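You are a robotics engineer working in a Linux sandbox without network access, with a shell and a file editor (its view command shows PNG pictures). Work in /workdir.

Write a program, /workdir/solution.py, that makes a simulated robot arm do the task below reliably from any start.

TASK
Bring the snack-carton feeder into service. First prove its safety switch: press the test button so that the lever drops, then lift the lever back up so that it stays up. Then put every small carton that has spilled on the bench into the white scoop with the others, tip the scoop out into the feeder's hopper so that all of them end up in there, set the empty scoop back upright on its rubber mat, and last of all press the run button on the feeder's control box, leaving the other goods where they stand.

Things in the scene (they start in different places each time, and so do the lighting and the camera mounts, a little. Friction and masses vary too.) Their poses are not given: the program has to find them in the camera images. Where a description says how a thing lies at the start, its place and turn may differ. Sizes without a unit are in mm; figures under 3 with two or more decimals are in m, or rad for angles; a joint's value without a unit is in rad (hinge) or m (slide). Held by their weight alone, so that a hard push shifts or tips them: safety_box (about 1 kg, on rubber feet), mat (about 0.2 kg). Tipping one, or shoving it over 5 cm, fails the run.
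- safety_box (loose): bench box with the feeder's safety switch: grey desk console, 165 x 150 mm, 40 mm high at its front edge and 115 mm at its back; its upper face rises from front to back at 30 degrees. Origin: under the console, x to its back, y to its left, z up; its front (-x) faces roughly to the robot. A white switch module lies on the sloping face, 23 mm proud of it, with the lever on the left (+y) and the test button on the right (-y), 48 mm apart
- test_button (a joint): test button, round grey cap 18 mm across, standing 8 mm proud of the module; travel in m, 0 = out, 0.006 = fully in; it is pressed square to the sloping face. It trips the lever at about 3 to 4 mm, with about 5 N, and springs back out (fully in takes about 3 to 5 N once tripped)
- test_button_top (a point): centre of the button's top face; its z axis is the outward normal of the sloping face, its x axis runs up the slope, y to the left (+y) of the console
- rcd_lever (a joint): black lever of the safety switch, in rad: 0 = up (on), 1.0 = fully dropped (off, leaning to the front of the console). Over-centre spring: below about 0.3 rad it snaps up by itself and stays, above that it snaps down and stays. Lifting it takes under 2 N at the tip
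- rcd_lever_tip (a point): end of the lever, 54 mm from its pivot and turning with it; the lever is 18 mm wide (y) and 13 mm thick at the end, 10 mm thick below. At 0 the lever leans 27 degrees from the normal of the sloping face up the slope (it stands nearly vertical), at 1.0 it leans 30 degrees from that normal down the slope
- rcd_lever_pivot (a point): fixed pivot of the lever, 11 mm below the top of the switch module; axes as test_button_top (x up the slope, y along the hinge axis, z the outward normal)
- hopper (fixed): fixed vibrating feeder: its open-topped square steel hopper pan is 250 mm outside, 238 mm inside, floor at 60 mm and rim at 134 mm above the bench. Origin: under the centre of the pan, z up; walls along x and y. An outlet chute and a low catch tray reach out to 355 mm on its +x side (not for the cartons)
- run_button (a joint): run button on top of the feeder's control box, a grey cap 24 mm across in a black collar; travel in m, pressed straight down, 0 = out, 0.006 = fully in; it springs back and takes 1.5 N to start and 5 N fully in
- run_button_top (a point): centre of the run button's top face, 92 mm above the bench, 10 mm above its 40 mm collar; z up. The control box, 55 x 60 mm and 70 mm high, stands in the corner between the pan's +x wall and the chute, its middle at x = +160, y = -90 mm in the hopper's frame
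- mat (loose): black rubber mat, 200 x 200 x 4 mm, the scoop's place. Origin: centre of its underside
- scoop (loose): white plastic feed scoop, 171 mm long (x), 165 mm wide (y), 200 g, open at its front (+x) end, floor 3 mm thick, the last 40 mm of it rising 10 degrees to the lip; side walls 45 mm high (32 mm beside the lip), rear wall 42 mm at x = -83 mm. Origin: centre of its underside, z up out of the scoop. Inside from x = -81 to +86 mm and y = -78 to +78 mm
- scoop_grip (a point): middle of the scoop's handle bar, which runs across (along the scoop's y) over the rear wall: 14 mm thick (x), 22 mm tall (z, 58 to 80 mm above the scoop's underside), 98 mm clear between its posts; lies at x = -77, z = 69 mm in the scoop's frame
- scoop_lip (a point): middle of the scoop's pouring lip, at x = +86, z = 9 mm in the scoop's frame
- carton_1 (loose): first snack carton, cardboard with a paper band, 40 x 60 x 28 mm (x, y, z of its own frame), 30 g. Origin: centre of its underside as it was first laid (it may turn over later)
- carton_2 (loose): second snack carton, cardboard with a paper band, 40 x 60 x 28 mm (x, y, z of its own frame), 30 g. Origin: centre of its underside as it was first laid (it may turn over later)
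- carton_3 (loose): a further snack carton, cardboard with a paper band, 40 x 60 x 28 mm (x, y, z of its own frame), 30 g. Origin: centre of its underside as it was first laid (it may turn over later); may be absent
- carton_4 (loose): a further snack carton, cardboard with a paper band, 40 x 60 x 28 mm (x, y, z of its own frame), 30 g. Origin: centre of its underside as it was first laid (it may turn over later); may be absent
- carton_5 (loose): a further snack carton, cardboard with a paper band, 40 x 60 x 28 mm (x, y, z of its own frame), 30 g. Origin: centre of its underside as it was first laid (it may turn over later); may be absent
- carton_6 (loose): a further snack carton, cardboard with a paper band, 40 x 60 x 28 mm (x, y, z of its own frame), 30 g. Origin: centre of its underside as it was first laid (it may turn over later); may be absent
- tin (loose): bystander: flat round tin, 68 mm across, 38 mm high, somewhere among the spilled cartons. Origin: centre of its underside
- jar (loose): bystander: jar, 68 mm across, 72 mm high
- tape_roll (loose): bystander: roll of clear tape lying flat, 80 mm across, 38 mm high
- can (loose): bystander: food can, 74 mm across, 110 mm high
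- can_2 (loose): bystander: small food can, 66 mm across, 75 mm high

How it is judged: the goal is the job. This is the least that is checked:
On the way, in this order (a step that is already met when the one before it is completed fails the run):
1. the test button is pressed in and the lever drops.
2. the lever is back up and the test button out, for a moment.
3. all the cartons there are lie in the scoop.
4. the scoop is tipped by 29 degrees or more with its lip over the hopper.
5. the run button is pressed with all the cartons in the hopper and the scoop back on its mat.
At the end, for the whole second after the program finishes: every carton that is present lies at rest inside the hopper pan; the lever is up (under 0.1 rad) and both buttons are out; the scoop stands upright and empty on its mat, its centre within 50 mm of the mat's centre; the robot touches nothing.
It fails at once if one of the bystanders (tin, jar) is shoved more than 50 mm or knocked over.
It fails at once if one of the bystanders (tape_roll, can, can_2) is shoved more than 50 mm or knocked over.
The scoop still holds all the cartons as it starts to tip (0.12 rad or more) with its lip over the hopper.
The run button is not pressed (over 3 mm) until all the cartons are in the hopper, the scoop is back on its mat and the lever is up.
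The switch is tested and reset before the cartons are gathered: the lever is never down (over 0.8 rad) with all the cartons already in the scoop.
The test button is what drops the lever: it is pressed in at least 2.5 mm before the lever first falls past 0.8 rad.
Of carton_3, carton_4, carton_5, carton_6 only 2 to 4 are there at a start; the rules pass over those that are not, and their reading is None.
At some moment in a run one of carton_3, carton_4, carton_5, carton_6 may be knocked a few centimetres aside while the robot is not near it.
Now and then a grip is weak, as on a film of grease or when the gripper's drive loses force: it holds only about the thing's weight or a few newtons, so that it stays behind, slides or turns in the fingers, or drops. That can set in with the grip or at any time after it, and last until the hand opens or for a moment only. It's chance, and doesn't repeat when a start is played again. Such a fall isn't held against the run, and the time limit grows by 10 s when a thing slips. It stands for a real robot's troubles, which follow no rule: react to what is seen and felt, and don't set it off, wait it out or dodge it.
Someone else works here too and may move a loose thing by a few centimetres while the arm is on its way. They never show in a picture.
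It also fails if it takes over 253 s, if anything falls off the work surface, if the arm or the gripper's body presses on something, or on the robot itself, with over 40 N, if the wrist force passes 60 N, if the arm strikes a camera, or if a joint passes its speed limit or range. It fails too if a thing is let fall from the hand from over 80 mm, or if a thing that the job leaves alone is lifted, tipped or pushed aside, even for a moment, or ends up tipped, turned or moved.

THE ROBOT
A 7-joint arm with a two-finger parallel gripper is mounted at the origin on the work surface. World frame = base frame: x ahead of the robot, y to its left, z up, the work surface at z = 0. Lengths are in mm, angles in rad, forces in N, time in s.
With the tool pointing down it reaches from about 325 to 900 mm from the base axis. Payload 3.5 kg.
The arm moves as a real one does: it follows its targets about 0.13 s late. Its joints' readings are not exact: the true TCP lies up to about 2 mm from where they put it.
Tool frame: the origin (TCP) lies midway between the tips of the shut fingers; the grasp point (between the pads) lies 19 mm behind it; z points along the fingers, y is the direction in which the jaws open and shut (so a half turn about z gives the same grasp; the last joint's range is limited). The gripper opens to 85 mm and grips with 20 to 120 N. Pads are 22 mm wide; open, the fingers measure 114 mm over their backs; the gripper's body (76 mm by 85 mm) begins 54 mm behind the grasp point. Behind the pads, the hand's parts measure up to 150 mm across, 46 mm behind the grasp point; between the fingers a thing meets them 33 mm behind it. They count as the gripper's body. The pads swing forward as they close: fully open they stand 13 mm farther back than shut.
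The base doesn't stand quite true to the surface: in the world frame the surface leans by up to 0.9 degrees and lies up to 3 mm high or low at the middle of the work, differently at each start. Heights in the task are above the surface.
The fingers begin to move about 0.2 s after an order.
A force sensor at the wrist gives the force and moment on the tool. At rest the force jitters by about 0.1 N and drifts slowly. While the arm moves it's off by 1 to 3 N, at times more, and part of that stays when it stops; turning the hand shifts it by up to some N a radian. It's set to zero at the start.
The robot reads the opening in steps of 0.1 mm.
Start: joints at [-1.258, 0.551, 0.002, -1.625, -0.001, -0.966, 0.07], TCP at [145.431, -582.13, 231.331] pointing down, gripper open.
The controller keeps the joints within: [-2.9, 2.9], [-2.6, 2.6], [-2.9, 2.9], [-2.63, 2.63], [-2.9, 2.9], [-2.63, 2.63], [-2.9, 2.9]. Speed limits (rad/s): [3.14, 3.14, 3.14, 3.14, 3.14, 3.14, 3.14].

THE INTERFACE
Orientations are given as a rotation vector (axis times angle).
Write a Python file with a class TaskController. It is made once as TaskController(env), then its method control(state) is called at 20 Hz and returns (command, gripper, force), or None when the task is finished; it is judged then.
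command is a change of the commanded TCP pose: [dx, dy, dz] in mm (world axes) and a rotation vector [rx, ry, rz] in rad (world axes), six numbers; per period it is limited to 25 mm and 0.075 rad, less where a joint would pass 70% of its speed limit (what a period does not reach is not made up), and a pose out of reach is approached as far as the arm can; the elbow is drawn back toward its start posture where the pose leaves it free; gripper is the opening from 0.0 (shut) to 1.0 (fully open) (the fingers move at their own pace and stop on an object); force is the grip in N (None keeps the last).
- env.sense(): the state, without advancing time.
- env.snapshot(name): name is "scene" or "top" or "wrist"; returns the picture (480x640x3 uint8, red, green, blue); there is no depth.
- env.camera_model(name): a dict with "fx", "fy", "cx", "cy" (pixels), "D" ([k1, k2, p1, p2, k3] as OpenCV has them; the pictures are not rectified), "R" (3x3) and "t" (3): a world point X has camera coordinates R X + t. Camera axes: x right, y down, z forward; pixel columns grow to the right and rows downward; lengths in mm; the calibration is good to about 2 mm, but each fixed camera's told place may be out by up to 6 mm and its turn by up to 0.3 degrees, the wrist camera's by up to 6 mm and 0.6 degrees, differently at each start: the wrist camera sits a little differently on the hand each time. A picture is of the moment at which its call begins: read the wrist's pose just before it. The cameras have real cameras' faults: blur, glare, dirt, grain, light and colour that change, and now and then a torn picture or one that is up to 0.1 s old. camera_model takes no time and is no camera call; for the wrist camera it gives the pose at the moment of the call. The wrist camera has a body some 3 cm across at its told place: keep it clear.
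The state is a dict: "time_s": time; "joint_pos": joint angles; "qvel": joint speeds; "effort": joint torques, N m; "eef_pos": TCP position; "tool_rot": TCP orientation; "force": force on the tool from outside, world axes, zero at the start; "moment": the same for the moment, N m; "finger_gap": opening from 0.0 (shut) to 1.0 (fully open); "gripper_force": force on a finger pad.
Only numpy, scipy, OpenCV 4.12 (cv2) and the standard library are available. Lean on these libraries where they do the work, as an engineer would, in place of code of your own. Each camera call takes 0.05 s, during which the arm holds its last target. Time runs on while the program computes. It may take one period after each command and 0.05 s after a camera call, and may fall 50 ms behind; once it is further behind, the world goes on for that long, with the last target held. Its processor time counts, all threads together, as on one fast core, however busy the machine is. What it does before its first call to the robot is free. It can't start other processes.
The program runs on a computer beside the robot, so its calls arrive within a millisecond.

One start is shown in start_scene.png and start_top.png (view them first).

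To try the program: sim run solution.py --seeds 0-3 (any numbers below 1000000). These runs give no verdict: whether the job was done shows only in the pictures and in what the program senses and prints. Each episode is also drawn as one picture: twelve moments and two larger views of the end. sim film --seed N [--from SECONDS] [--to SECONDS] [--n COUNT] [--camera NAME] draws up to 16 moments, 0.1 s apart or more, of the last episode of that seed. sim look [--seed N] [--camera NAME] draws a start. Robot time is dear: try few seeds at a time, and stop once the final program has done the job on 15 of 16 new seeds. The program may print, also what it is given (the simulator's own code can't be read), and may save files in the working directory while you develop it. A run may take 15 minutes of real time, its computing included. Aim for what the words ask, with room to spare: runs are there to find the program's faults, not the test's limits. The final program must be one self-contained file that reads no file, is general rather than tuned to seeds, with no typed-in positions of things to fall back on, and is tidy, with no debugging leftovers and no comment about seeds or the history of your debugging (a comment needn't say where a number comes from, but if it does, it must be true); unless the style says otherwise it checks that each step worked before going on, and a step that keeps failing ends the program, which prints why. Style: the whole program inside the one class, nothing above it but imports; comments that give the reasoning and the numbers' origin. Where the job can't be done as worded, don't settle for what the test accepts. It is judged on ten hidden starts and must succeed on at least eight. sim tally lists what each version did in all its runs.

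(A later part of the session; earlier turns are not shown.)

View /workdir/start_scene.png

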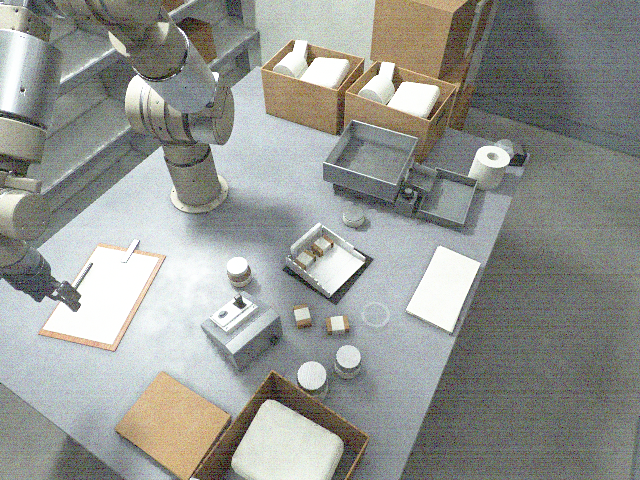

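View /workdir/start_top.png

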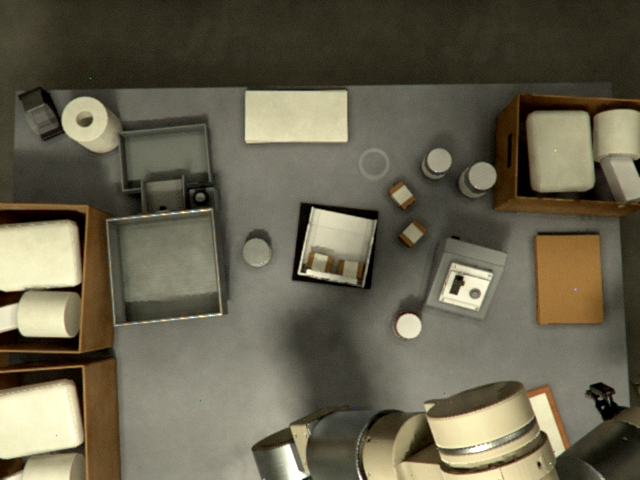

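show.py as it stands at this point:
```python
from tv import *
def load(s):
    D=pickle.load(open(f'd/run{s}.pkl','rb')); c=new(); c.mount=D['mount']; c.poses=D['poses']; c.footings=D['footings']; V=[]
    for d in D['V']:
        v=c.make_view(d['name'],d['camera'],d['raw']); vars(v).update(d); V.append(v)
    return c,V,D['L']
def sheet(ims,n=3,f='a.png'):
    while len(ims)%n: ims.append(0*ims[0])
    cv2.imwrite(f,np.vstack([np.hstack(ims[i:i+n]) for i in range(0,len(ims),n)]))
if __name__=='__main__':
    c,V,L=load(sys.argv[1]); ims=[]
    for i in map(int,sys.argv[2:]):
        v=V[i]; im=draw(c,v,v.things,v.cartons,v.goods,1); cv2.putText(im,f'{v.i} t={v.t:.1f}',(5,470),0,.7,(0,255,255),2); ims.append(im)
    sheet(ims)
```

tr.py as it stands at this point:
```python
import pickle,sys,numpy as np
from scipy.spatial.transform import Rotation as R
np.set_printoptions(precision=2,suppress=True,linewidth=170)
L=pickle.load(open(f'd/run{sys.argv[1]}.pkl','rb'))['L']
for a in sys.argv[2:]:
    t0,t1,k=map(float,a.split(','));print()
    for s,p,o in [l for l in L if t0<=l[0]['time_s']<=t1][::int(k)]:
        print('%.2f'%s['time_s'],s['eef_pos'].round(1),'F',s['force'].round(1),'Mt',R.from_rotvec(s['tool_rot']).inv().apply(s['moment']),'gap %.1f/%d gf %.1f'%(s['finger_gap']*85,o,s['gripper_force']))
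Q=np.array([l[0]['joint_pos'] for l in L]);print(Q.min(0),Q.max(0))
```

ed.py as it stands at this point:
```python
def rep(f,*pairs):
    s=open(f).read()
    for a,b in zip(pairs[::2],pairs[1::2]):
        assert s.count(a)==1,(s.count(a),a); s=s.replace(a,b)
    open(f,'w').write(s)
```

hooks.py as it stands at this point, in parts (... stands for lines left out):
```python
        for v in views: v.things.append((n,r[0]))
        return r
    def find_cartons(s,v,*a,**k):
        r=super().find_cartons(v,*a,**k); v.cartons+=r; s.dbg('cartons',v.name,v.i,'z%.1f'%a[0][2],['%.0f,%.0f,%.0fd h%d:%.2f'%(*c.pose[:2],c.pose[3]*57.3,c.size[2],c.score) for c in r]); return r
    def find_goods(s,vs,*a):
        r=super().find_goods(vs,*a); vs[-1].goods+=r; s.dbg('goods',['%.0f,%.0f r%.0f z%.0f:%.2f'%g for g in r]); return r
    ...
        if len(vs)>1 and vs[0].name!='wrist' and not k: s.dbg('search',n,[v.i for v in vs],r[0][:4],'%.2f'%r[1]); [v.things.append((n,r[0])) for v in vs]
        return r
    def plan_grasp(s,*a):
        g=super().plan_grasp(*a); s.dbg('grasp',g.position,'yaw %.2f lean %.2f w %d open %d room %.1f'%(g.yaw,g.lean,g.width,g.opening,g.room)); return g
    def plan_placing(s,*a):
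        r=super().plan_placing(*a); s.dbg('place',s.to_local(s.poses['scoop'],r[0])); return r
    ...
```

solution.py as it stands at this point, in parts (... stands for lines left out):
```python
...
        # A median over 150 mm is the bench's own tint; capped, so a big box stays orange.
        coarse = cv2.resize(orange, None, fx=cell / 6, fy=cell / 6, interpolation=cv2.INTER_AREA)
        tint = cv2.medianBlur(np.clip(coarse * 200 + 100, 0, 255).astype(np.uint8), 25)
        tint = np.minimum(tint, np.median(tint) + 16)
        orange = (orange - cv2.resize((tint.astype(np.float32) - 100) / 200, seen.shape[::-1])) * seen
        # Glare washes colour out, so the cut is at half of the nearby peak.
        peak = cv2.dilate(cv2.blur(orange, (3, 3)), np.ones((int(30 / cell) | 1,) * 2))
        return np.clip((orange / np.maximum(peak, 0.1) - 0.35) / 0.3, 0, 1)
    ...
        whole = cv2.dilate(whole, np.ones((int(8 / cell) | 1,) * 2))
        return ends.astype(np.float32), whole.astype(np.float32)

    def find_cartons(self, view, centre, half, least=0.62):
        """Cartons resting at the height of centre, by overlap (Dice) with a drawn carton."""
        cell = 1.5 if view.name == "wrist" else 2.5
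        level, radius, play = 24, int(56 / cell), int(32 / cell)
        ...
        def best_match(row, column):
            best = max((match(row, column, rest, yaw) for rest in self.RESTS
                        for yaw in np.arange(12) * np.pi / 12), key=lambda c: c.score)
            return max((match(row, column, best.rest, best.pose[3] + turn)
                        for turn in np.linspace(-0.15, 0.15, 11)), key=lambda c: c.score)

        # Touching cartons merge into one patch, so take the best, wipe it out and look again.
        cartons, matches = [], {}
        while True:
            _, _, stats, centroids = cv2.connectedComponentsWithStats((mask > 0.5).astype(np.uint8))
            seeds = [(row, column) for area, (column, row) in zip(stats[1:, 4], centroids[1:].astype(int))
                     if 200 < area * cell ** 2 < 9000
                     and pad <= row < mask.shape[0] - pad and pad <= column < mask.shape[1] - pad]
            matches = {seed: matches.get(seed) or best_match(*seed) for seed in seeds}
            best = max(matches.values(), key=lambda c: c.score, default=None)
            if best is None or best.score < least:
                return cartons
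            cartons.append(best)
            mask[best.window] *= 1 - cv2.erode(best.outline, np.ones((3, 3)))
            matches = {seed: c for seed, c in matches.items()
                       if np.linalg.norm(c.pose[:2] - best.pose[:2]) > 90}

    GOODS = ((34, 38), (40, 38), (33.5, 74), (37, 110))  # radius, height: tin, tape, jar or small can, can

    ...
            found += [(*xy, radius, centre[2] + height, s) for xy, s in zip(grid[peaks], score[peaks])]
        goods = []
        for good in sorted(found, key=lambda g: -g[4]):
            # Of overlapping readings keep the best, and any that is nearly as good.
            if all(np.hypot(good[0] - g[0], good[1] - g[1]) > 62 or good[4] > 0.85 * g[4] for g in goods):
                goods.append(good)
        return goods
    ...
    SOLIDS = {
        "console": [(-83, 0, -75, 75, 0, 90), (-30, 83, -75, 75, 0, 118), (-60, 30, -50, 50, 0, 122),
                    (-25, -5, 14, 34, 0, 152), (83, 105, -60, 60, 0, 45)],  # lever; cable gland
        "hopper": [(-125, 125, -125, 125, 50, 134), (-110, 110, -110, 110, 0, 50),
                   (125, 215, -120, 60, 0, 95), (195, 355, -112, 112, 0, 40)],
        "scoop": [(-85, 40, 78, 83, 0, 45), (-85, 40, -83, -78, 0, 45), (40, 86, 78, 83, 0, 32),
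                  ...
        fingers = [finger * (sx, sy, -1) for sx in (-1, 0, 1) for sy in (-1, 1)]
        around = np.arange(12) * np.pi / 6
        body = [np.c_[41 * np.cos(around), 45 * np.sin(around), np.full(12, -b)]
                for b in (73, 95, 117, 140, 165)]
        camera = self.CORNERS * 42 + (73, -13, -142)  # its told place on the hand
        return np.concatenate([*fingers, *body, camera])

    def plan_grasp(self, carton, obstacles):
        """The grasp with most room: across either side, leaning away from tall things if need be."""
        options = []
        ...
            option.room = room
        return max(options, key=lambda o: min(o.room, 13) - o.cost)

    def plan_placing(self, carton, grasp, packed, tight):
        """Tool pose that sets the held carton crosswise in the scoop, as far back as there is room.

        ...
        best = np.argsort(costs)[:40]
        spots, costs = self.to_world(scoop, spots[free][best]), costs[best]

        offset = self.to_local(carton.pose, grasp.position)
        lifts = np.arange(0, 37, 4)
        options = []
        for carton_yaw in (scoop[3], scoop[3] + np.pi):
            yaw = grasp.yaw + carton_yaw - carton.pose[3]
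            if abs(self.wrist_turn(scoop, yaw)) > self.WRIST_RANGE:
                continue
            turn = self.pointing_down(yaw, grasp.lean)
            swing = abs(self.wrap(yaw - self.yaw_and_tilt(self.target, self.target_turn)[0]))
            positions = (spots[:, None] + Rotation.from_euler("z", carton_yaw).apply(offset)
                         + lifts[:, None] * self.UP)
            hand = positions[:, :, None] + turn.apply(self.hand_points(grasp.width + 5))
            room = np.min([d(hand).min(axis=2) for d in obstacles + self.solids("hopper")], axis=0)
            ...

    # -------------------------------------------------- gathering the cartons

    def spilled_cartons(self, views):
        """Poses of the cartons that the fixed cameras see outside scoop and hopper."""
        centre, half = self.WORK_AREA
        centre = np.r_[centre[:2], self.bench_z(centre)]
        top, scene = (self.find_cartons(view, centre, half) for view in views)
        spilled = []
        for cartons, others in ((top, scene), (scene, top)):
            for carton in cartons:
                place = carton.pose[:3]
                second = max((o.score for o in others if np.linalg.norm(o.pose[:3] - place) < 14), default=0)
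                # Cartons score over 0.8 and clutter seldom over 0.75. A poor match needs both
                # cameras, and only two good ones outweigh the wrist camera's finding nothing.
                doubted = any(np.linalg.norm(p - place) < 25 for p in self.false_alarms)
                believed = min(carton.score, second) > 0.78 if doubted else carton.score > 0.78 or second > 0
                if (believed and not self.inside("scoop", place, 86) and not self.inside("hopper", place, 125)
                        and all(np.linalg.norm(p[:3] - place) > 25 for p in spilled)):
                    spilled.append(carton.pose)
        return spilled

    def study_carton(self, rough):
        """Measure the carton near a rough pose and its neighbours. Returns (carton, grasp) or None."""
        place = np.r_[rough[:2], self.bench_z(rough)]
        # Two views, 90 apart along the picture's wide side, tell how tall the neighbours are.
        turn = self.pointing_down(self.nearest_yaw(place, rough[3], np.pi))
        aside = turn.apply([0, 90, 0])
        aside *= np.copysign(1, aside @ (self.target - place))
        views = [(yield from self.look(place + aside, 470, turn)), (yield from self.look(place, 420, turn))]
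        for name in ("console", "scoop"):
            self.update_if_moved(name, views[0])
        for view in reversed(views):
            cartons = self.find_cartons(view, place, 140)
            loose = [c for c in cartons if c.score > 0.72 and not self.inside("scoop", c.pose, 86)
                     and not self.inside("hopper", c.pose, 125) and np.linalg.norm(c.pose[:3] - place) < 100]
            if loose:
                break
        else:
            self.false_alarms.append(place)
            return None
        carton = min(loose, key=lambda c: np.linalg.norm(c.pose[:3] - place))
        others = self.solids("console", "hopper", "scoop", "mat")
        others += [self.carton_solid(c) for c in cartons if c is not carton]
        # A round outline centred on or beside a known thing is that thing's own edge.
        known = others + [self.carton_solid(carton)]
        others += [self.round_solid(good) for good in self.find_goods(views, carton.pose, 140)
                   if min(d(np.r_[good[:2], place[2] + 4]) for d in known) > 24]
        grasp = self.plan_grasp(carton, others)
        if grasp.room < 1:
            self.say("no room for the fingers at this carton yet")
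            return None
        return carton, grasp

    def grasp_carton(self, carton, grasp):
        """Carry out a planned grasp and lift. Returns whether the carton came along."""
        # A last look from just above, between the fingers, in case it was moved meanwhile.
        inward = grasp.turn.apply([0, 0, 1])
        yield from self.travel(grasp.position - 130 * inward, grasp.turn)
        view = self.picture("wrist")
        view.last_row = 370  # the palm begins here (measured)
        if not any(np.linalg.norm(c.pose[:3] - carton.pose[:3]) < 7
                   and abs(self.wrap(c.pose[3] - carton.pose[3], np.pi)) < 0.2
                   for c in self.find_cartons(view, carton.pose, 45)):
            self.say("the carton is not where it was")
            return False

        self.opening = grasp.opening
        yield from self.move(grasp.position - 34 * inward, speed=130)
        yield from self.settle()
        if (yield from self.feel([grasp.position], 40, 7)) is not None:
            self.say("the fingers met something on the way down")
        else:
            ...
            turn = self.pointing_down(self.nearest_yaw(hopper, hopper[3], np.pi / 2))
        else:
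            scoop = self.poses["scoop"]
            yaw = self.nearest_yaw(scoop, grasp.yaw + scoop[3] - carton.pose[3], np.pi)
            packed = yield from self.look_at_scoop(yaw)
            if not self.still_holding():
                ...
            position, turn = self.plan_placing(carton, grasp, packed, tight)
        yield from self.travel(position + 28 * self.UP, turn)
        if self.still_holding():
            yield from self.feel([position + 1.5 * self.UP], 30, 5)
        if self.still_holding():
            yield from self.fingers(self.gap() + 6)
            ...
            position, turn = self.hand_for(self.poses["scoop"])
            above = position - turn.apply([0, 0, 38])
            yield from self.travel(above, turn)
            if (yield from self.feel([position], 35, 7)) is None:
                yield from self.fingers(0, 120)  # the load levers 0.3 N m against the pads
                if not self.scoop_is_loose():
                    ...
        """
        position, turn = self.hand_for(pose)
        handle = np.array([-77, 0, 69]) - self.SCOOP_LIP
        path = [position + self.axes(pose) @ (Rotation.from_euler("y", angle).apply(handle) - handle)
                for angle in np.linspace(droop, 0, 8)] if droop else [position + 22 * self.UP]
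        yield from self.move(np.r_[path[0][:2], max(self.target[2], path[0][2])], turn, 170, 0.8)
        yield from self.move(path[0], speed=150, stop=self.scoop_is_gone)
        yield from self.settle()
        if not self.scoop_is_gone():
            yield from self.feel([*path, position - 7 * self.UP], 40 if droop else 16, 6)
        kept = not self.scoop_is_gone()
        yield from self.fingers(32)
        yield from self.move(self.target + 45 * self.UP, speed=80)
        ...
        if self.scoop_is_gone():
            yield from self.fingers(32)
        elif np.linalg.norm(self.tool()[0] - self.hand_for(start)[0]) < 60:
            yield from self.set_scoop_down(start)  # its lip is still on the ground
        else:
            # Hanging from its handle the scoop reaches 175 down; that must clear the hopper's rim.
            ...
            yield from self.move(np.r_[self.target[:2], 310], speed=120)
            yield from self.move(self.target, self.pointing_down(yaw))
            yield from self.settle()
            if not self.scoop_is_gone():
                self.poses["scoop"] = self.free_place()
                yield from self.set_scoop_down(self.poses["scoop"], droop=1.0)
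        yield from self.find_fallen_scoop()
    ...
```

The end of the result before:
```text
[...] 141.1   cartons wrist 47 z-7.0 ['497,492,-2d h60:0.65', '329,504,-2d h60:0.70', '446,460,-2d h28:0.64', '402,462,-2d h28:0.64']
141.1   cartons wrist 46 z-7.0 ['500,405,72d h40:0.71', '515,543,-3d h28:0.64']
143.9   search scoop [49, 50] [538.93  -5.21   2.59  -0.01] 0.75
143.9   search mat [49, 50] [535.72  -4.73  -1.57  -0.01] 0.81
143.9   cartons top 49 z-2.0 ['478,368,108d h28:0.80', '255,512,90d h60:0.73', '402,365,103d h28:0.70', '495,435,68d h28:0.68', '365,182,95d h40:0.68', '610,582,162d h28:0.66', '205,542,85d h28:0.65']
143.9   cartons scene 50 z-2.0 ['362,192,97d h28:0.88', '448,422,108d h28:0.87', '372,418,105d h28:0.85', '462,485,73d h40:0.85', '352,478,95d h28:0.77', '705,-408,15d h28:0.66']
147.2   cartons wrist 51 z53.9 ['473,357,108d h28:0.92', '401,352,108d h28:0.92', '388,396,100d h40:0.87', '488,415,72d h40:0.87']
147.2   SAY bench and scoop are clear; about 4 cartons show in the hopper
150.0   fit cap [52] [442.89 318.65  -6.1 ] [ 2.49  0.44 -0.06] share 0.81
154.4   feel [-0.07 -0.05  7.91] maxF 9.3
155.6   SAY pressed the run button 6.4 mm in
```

```bash
cd /workdir; python3 show.py 9 10 13 16 19 21 22 23 27 30 14 15 33; python3 tr.py 9 104.5,105.8,2; python3 - <<'E'
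from show import *
c,V,L=load(9)
print(c.poses)
ims=[]
for i in (16,17,20,21,30,15):
    v=V[i];u=c.project(v,np.array([420,195,30.]));print(i,c.eye(v),u)
    ims.append(cv2.convertScaleAbs(cv2.resize(cv2.getRectSubPix(v.raw[...,::-1].copy(),(210,210),tuple(np.clip(u,0,[639,479]))),None,fx=3,fy=3,interpolation=2),alpha=1.5))
sheet(ims,3,'b.png')
E
```

View /workdir/a.png

View /workdir/b.png

```text

104.50 [460.7  -6.3  67.7] F [-0.5 -0.  -2.2] Mt [-0.08 -0.01 -0.  ] gap 12.1/0 gf 121.4
104.60 [460.7  -6.3  66.1] F [-0.5 -0.2 -1.8] Mt [-0.08 -0.   -0.  ] gap 12.1/0 gf 121.4
104.70 [460.7  -6.3  64.5] F [-0.3  0.1 -1.7] Mt [-0.08 -0.01 -0.01] gap 12.1/0 gf 121.4
104.80 [460.7  -6.3  63. ] F [-0.6 -0.1 -2.1] Mt [-0.08 -0.   -0.01] gap 12.1/0 gf 121.4
104.90 [460.7  -6.3  61.4] F [-0.6  0.1 -1.9] Mt [-0.08 -0.   -0.01] gap 12.1/0 gf 121.4
105.00 [460.7  -6.3  59.8] F [-0.3 -0.3 -2. ] Mt [-0.08 -0.01 -0.  ] gap 12.1/0 gf 121.4
105.10 [460.7  -6.3  58.3] F [-0.3 -0.1 -1.9] Mt [-0.08 -0.01 -0.01] gap 12.1/0 gf 121.4
105.20 [460.7  -6.3  56.7] F [-0.1 -0.1 -1.9] Mt [-0.08 -0.   -0.  ] gap 12.1/0 gf 121.4
105.30 [460.7  -6.3  55.1] F [-0.4  0.  -2. ] Mt [-0.07 -0.01 -0.01] gap 12.1/0 gf 121.4
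105.40 [460.7  -6.3  53.6] F [-0.5  0.  -2. ] Mt [-0.08  0.   -0.  ] gap 12.1/0 gf 121.4
105.50 [460.9  -6.2  52.5] F [-1.7  1.8 13.2] Mt [-0.55 -0.14  0.02] gap 12.1/0 gf 123.5
105.60 [460.9  -6.2  52.4] F [-3.   4.2 24.5] Mt [-0.88 -0.64  0.02] gap 12.1/32 gf 125.8
105.70 [460.9  -6.2  52.5] F [-2.1  1.8 10. ] Mt [-0.55 -0.24  0.02] gap 12.1/32 gf 123.3
105.80 [460.9  -6.3  52.1] F [-0.3 -0.1 -0.4] Mt [ 0.01 -0.   -0.01] gap 18.1/32 gf 0.0
[-1.26  0.12 -0.58 -2.17 -0.53 -1.64 -2.03] [ 1.13  1.12  0.3  -1.33  0.32 -0.26  2.34]
{'console': array([ 360.79, -337.17,    0.02,   -0.51,    0.01,    0.  ]), 'scoop': array([538.93,  -7.21,   2.59,  -0.01,  -0.  ,  -0.  ]), 'hopper': array([441.63, 319.46,  -6.1 ,   0.04,   0.01,  -0.  ]), 'mat': array([537.72,  -6.73,  -1.57,  -0.01,   0.  ,   0.  ])}
16 [424.84 -87.7  466.81] [128.34 144.47]
17 [ 424.89 -177.66  416.77] [ 40.44 145.05]
20 [ 658.11 -130.03  466.62] [116.81 270.9 ]
21 [ 667.26 -219.9   417.38] [ 39.65 286.1 ]
30 [539.84  -9.13 339.78] [399.73 312.31]
15 [ 874.18 -683.2  1074.52] [317.22 196.42]
```

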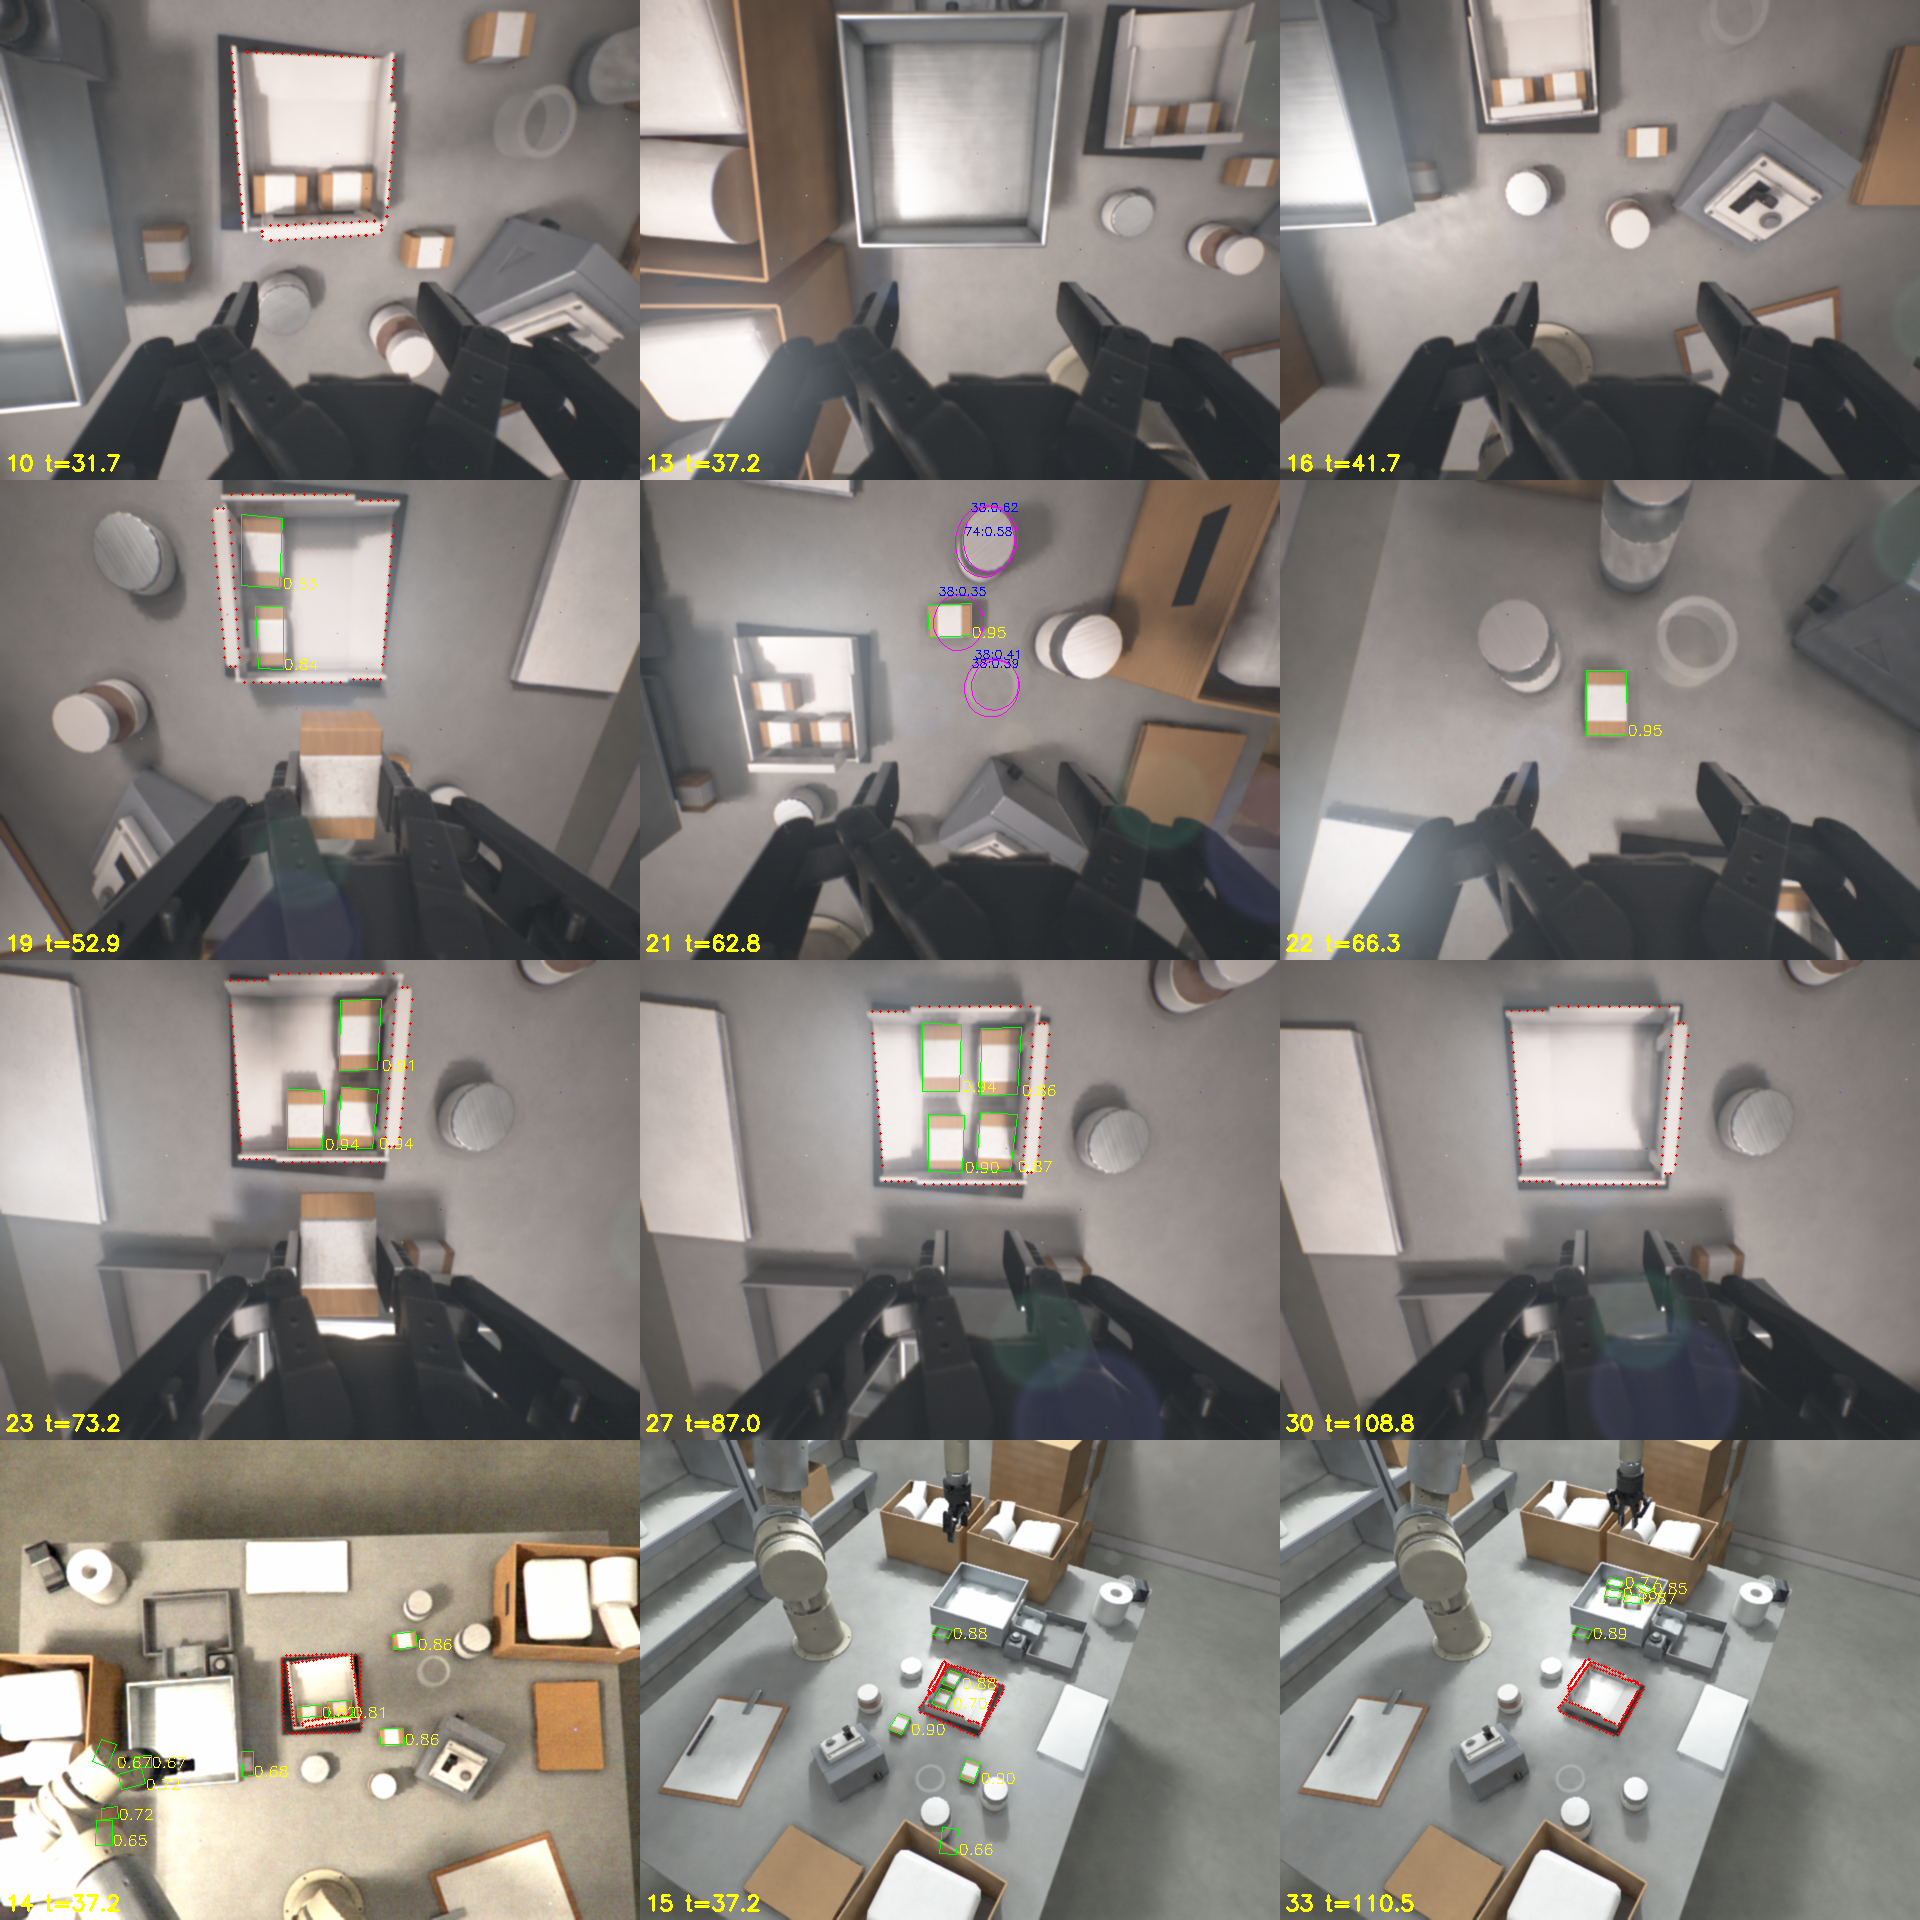

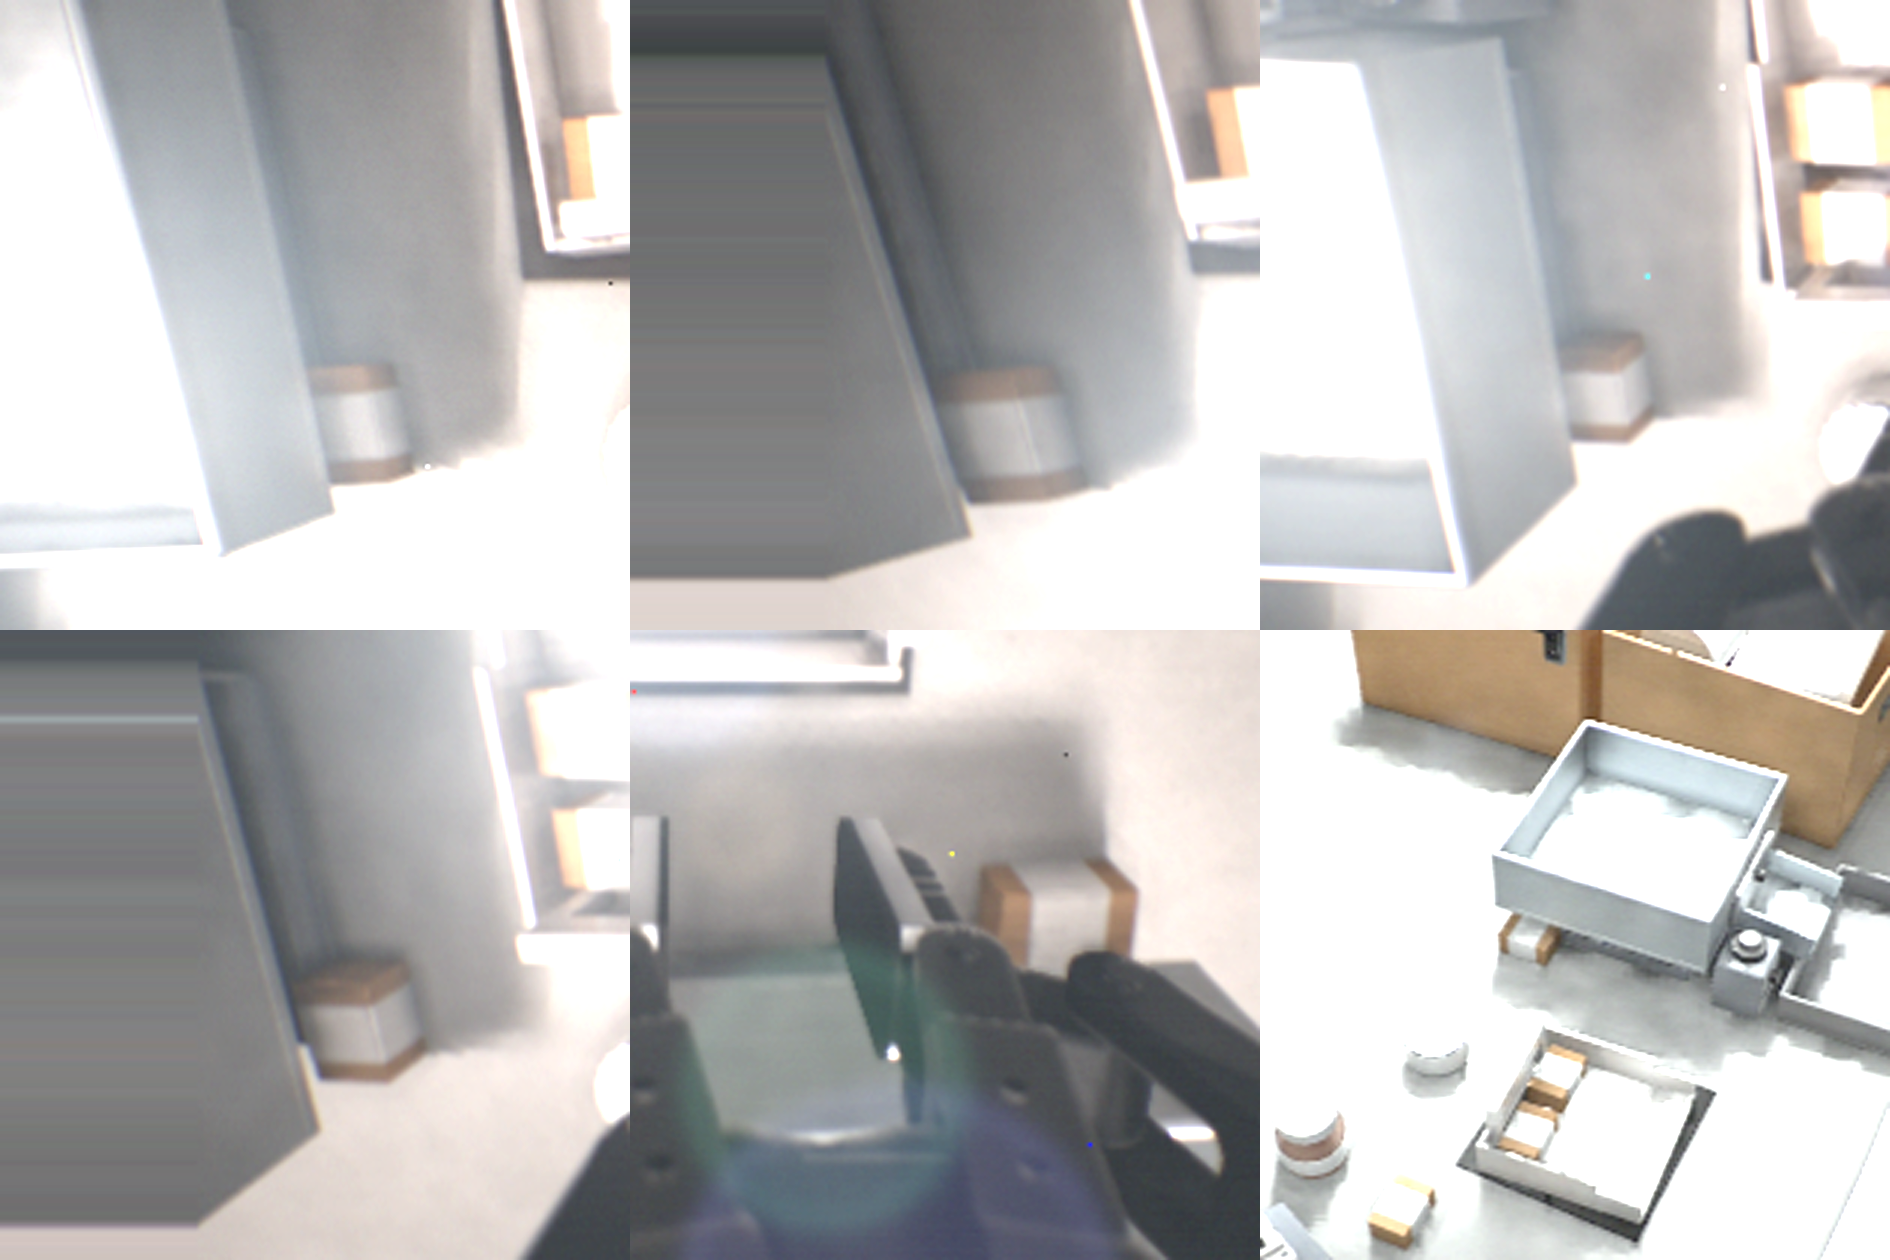

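```bash
cd /workdir; python3 - <<'E'
from ed import rep
rep('src/3vision.py','''        tint = np.minimum(tint, np.median(tint) + 16)
        orange = (orange - cv2.resize((tint.astype(np.float32) - 100) / 200, seen.shape[::-1])) * seen
''','''        tint = cv2.resize((tint.astype(np.float32) - 100) / 200, seen.shape[::-1])
        if seen.any():
            tint = np.minimum(tint, np.percentile(tint[seen], 25) + 0.1)
        orange = (orange - tint) * seen
''','''half, least=0.62):
        """Cartons resting at the height of centre, by overlap (Dice) with a drawn carton."""''','''half, least=0.62, wanted=lambda view, place: True):
        """Cartons resting at the height of centre, scored by overlap (Dice) with a drawn carton."""''',
'''            return max((match(row, column, best.rest, best.pose[3] + turn)''','''            if best.score < least - 0.08:
                return best
            return max((match(row, column, best.rest, best.pose[3] + turn)''',
'''        cartons, matches = [], {}
''','''        cartons, matches, fresh = [], {}, set()
''','''mask.shape[1] - pad]
''','''mask.shape[1] - pad
                     and wanted(view, np.r_[grid[row, column], centre[2]])]
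            fresh |= set(seeds) - set(matches)
''','''            best = max(matches.values(), key=lambda c: c.score, default=None)
            if best is None or best.score < least:
                return cartons
            cartons.append(best)
            mask[best.window] *= 1 - cv2.erode(best.outline, np.ones((3, 3)))
            matches = {seed: c for seed, c in matches.items()
                       if np.linalg.norm(c.pose[:2] - best.pose[:2]) > 90}
''','''            seed = max(matches, key=lambda s: matches[s].score, default=None)
            if seed is None or matches[seed].score < least:
                return cartons
            best = matches.pop(seed)
            if seed in fresh or all(np.linalg.norm(c.pose - best.pose) > 80 for c in cartons):
                cartons.append(best)
                mask[best.window] *= 1 - cv2.erode(best.outline, np.ones((3, 3)))
                fresh = set()
''','''keep the best, and any that is nearly as good.
            if all(np.hypot(good[0] - g[0], good[1] - g[1]) > 62 or good[4] > 0.85 * g[4] for g in goods):''','''keep the best, and any that is nearly as good.
            if all(np.hypot(good[0] - g[0], good[1] - g[1]) > 62 or good[4] > 0.78 * g[4] for g in goods):''')

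s=open('src/4plan.py').read()
a=s.index("    def plan_grasp");b=s.index("    def plan_placing")
s=s[:a]+'''    def reachable(self, position, turn):
        """Whether the wrist, 338 behind the TCP, is an easy distance from the shoulder, 344 high.

        The lengths were fitted to joint readings; the elbow's range allows 266 to 919.
        """
        return 320 < np.linalg.norm(position - turn.apply([0, 0, 338]) - 344 * self.UP) < 895

    def grasps(self, carton, leans, twists):
        """Grasps across either side. A twisted one turns the carton square as the jaws shut."""
        now = self.yaw_and_tilt(self.target, self.target_turn)[0]
        for quarter, twist, slide in itertools.product(range(4), twists, (0, -1, 1)):
            square = carton.pose[3] + quarter * np.pi / 2
            yaw = square + twist
            length, width = carton.size[:2] if quarter % 2 == 0 else carton.size[1::-1]
            if abs(self.wrist_turn(carton.pose, yaw)) > self.WRIST_RANGE or abs(twist) * width > 19:
                continue
            pinch = (carton.pose[:3] + (carton.size[2] - 12) * self.UP
                     + slide * (length / 2 - 14) * np.array([np.cos(square), np.sin(square), 0]))
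            held = np.r_[pinch + Rotation.from_euler("z", twist).apply(carton.pose[:3] - pinch),
                         carton.pose[3] + twist, 0, 0]
            for lean, play in itertools.product(leans, (20, 12)):
                # The pads cover the upper 18 of the carton and stay off the bench.
                turn = self.pointing_down(yaw, lean)
                position = pinch + turn.apply([0, 0, 6 + self.pad_setback(width)]) + 4 * abs(lean) * self.UP
                # What a complication costs, in mm of room.
                cost = (6 * abs(lean) + 10 * abs(twist) + 2 * abs(slide) + 3 * (width > 50)
                        + 2.5 * (play < 20) + 0.3 * abs(self.wrap(yaw - now)))
                yield SimpleNamespace(position=position, turn=turn, yaw=yaw, lean=lean, held=held, cost=cost,
                                      width=width, opening=min(width + play + 30 * abs(twist), self.STROKE))

    def plan_grasp(self, carton, obstacles):
        """The simplest grasp with room to spare; the hand leans away from tall things if need be."""
        rated = []
        for leans, twists in (([0], [0]), (np.linspace(-0.9, 0.9, 13), [0]),
                              (np.linspace(-0.9, 0.9, 9), [-0.45, -0.25, 0.25, 0.45])):
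            options = [o for o in self.grasps(carton, leans, twists) if self.reachable(o.position, o.turn)]
            if not options:
                continue
            # The hand at the grasp, and the fingers on their way in.
            hands = {gap: self.hand_points(gap) for gap in {o.opening for o in options}}
            hands = {gap: np.r_[hand, hand[hand[:, 2] > -62] - (0, 0, 35)] for gap, hand in hands.items()}
            points = np.array([o.turn.apply(hands[o.opening]) + o.position for o in options])
            for option, room in zip(options, np.min([d(points).min(axis=1) for d in obstacles], axis=0)):
                option.room = room
            rated.append(max(options + rated, key=lambda o: min(o.room, 13) - o.cost - 20 * (o.room < 3)))
            if rated[-1].room > 9:
                break
        return rated[-1] if rated and rated[-1].room > 1 else None

'''+s[b:]
open('src/4plan.py','w').write(s)
rep('src/4plan.py',"self.to_local(carton.pose, grasp.position)","self.to_local(grasp.held, grasp.position)","carton_yaw - carton.pose[3]","carton_yaw - grasp.held[3]",
"(-110, 110, -110, 110, 0, 50)","(-105, 105, -105, 105, 0, 50)","(-125, 125, -125, 125, 50, 134)","(-125, 125, -125, 125, 52, 134)","(73, 95, 117, 140, 165)","(73, 95, 120, 150, 185, 230)",
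"np.arange(0, 37, 4)","np.arange(0, 49, 4)",
'''            if abs(self.wrist_turn(scoop, yaw)) > self.WRIST_RANGE:
                continue
            turn = self.pointing_down(yaw, grasp.lean)
''','''            turn = self.pointing_down(yaw, grasp.lean)
            if abs(self.wrist_turn(scoop, yaw)) > self.WRIST_RANGE or not self.reachable(scoop[:3], turn):
                continue
''')
s=open('src/5task.py').read()
a=s.index("    def study_carton");b=s.index("    def grasp_carton")
s=s[:a]+'''    def study_carton(self, rough):
        """Measure the carton near a rough pose and its neighbours. Returns (carton, grasp) or None."""
        place = np.r_[rough[:2], self.bench_z(rough)]
        # Two views, 90 apart along the picture's wide side, tell how tall the neighbours are.
        if self.inside("hopper", place, 160):
            # The pan overhangs its base, so a carton this close is viewed from farther out.
            hopper = self.poses["hopper"]
            wall = np.abs(self.to_local(hopper, place)[:2]).argmax()
            turn = self.pointing_down(self.nearest_yaw(place, hopper[3] + (1 - wall) * np.pi / 2, np.pi))
            away, offsets = place - hopper[:3], (230, 140)
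        else:
            turn = self.pointing_down(self.nearest_yaw(place, rough[3] + np.pi / 2, np.pi))
            away, offsets = self.target - place, (90, 0)
        aside = turn.apply([0, 1, 0])
        aside *= np.copysign(1, aside @ away)
        views = []
        for offset, distance in zip(offsets, (470, 420)):
            views.append((yield from self.look(place + offset * aside, distance, turn)))
        for name in ("console", "scoop"):
            self.update_if_moved(name, views[0])

        first, second = (self.find_cartons(view, place, 140, wanted=self.on_bench) for view in views)
        # Close up, a carton in full view scores over 0.9; a lesser match needs both views.
        sure = [(c, cartons) for cartons, others in ((second, first), (first, second)) for c in cartons
                if np.linalg.norm(c.pose[:3] - place) < 100
                and (c.score > 0.84 or c.score > 0.7 and self.seconded(c, others, 8) > 0)]
        if not sure:
            self.false_alarms.append(place)
            return None
        carton, cartons = min(sure, key=lambda s: np.linalg.norm(s[0].pose[:3] - place) - 150 * s[0].score)
        obstacles = self.solids("console", "hopper", "scoop", "mat")
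        obstacles += [self.carton_solid(c) for c in cartons if c is not carton]
        # A round outline centred on or beside a known thing is that thing's own edge.
        known = obstacles + [self.carton_solid(carton)]
        obstacles += [self.round_solid(good) for good in self.find_goods(views, carton.pose, 190)
                      if min(d(np.r_[good[:2], place[2] + 4]) for d in known) > 24]
        grasp = self.plan_grasp(carton, obstacles)
        if grasp is None:
            self.say("no room for the hand at this carton yet")
            return None
        return carton, grasp

'''+s[b:]
open('src/5task.py','w').write(s)
rep('src/5task.py','''    def spilled_cartons''','''    def on_bench(self, view, place):
        """Whether a carton seen at this place would be on the bench, not in the scoop or the hopper.

        The line of sight decides for the hopper, since a carton can lie under its pan.
        Behind the hopper the fixed cameras see only the hopper and the parked arm.
        """
        hopper = self.poses["hopper"]
        eye, top = self.to_local(hopper, [self.eye(view), place + 24 * self.UP])
        at_rim = top + (eye - top) * (134 - top[2]) / (eye[2] - top[2])
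        behind = top[1] * np.sign(self.to_local(hopper, self.poses["mat"][:3])[1]) < -125
        return not (behind or np.abs(at_rim[:2]).max() < 125 or self.inside("scoop", place, 84))

    @staticmethod
    def seconded(carton, others, within):
        """The score that another view gives the same carton, or 0."""
        return max((o.score for o in others if np.linalg.norm(o.pose[:3] - carton.pose[:3]) < within), default=0)

    def spilled_cartons''',"self.find_cartons(view, centre, half) for","self.find_cartons(view, centre, half, wanted=self.on_bench) for",
'''        for cartons, others in ((top, scene), (scene, top)):
''','''        for view, cartons, others in zip(views, (top, scene), (scene, top)):
''',
"second = max((o.score for o in others if np.linalg.norm(o.pose[:3] - place) < 14), default=0)","second = self.seconded(carton, others, 18)",
'''(believed and not self.inside("scoop", place, 86) and not self.inside("hopper", place, 125)''','(believed and self.on_bench(view, place)',
"grasp.yaw + scoop[3] - carton.pose[3]","grasp.yaw + scoop[3] - grasp.held[3]",
"self.feel([grasp.position], 40, 7)","self.feel([grasp.position], 30, 7)","self.feel([position + 1.5 * self.UP], 30, 5)","self.feel([position + 2.5 * self.UP], 25, 5)","self.feel([position], 35, 7)","self.feel([position], 26, 7)",
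'''        path = [position + self.axes(pose) @ (Rotation.from_euler("y", angle).apply(handle) - handle)
                for angle in np.linspace(droop, 0, 8)] if droop else [position + 22 * self.UP]
''','''        # The last part is slow: the stiff contact adds 1.4 N for every mm/s (measured).
        slow = 0.17 if droop else 0.07
        path = [position + self.axes(pose) @ (Rotation.from_euler("y", angle).apply(handle) - handle)
                for angle in np.linspace(max(droop, slow), slow, 8)]
''','''        if not self.scoop_is_gone():
            yield from self.feel([*path, position - 7 * self.UP], 40 if droop else 16, 6)
''','''        borne = droop > slow and (yield from self.feel(path, 30, 6)) is not None
        if not borne and not self.scoop_is_gone():
            yield from self.feel([position, position - 7 * self.UP], 9, 4)
''','''            yield from self.set_scoop_down(start)  # its lip is still on the ground''','''            yield from self.set_scoop_down(start, droop=0.17)  # its lip is still on the ground''')
rep('hooks.py',"g=super().plan_grasp(*a); s.dbg(","g=super().plan_grasp(*a); g and s.dbg(")
E
cat src/*.py > solution.py; python3 - <<'E'
from show import *
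from scipy.spatial.transform import Rotation
for s in (1,9):
  c,V,L=load(s); m=c.models['hopper']
  for nm,mm in (('all',m),('notray',m[m[:,2]>50])):
    c.models['hopper']=mm; print(s,nm,c.fit('hopper',c.poses['hopper']*[1,1,0,1,0,0],V[11:13],c.FREE)[0]*[1,1,1,57,57,57])
for i in (14,15,16,17,20,36,37,39,44,27,51):
    v=V[i];t=time.process_time();p,h=(np.r_[c.eye(v)[:2],-2],330) if v.name=='wrist' else c.WORK_AREA
    r=c.find_cartons(v,p,h,**(dict(wanted=c.on_bench) if i<27 or v.name!='wrist' else {})); print(i,'%.2f'%(time.process_time()-t),['%.0f,%.0f,%.0fd h%d:%.2f'%(*k.pose[:2],k.pose[3]*57.3,k.size[2],k.score) for k in r])
c.target=np.array([400,0,200.]);c.target_turn=c.pointing_down(0)
for y in (-128,-140,-160):
  for yaw in np.arange(0,1.6,.26):
    k=SimpleNamespace(pose=np.r_[c.to_world(c.poses['hopper'],[-70,y,2]),yaw,0,0],size=np.array([40,60,28.]));t=time.process_time()
    g=c.plan_grasp(k,c.solids('hopper','scoop','mat','console'))
    P=[SimpleNamespace(pose=np.r_[c.to_world(c.poses['scoop'],[-46,yy,3]),0,0,0],size=k.size) for yy in(-38,38)]
    try: pl=g and c.to_local(c.poses['scoop'],c.plan_placing(k,g,P,False)[0])
    except c.Failure: pl='FAIL'
    print(y,'%.2f'%yaw,g and 'yaw %.2f lean %.2f w%d room %.1f tw %.2f'%(g.yaw,g.lean,g.width,g.room,g.held[3]-yaw),'%.1fs'%(time.process_time()-t),pl)
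E
```

```text
1 all [438.41 353.29  -3.44  -3.63   0.28   0.14]
1 notray [438.6  353.43  -3.33  -3.62   0.19   0.2 ]
9 all [441.67 319.48  -6.07   2.47   0.43  -0.06]
9 notray [441.69 319.76  -5.89   2.53   0.39   0.11]
14 0.53 ['422,-180,0d h28:0.86', '665,-222,5d h28:0.86', '365,180,90d h40:0.68', '460,18,62d h40:0.63']
15 0.45 ['668,-222,7d h28:0.92', '422,-180,2d h28:0.90', '362,195,90d h28:0.88', '702,-410,22d h28:0.65', '632,-395,2d h28:0.65']
16 0.32 ['423,-179,3d h28:0.93']
17 0.21 ['423,-181,3d h28:0.95']
20 0.23 ['667,-220,7d h28:0.94']
36 1.90 ['483,334,107d h28:0.77', '390,537,0d h28:0.77', '347,538,-2d h28:0.77', '396,352,114d h28:0.72', '134,531,9d h28:0.70', '434,537,0d h28:0.69', '507,394,77d h40:0.68', '221,556,90d h28:0.65', '77,525,2d h28:0.64']
37 1.04 ['475,345,108d h40:0.72', '163,656,85d h28:0.71', '373,375,92d h28:0.71', '374,555,-3d h28:0.69', '340,573,-3d h60:0.74', '493,395,77d h40:0.64']
39 0.38 ['365,182,90d h40:0.72']
44 0.33 ['365,185,95d h40:0.71']
27 0.73 ['554,-52,3d h28:0.93', '544,32,3d h28:0.91', '488,26,2d h40:0.88', '493,-53,5d h28:0.86', '281,-157,135d h28:0.66']
51 1.32 ['476,358,107d h28:0.78', '392,353,107d h28:0.75', '382,406,97d h28:0.75', '493,431,73d h28:0.72', '458,643,2d h40:0.66', '511,650,-2d h28:0.65']
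-128 0.00 yaw 1.57 lean 0.60 w40 room 20.2 tw 0.00 0.2s [ 13.   -31.01  14.07]
-128 0.26 yaw 1.83 lean 0.60 w40 room 13.5 tw 0.00 0.2s [ 13.   -31.01  14.07]
-128 0.52 yaw 1.84 lean 0.67 w40 room 12.3 tw -0.25 0.4s [ 13.   -31.55  14.77]
-128 0.78 yaw 1.90 lean 0.67 w40 room 8.1 tw -0.45 0.4s [ 13.   -31.55  14.77]
-128 1.04 yaw 1.29 lean 0.90 w60 room 10.0 tw 0.25 0.2s FAIL
-128 1.30 yaw 1.55 lean 0.90 w60 room 12.1 tw 0.25 0.2s FAIL
-128 1.56 yaw 1.56 lean 0.90 w60 room 12.2 tw 0.00 0.1s FAIL
-140 0.00 yaw 1.57 lean 0.60 w40 room 16.9 tw 0.00 0.3s [ 13.   -47.01  14.07]
-140 0.26 yaw 1.83 lean 0.75 w40 room 12.9 tw 0.00 0.3s [16.   48.05 15.5 ]
-140 0.52 yaw 2.09 lean 0.60 w40 room 9.6 tw 0.00 0.3s [ 13.   -31.01  14.07]
-140 0.78 yaw 1.90 lean 0.67 w40 room 17.4 tw -0.45 0.4s [ 13.   -31.55  14.77]
-140 1.04 yaw 1.29 lean 0.90 w60 room 14.4 tw 0.25 0.2s FAIL
-140 1.30 yaw 1.30 lean 0.75 w60 room 12.2 tw 0.00 0.2s [ 0.51 41.99 56.87]
-140 1.56 yaw 1.56 lean 0.60 w60 room 15.4 tw 0.00 0.2s [ 5.05 42.   47.1 ]
-160 0.00 yaw 4.71 lean 0.00 w40 room 10.1 tw 0.00 0.2s [ 10.   -26.    10.12]
-160 0.26 yaw 4.97 lean 0.00 w40 room 10.7 tw 0.00 0.2s [ 10.   -26.    10.12]
-160 0.52 yaw 5.23 lean -0.30 w40 room 13.0 tw 0.00 0.2s [ 13.   -28.62  11.72]
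-160 0.78 yaw 2.35 lean 0.60 w40 room 12.4 tw 0.00 0.3s [ 13.   -31.01  14.07]
-160 1.04 yaw 1.29 lean 0.45 w60 room 17.5 tw 0.25 0.3s [ 3.43 32.   29.56]
-160 1.30 yaw 4.44 lean -0.30 w60 room 12.9 tw 0.00 0.2s [-5.69 32.   24.28]
-160 1.56 yaw 1.56 lean 0.30 w60 room 13.8 tw 0.00 0.2s [ 1.69 32.   24.28]
```

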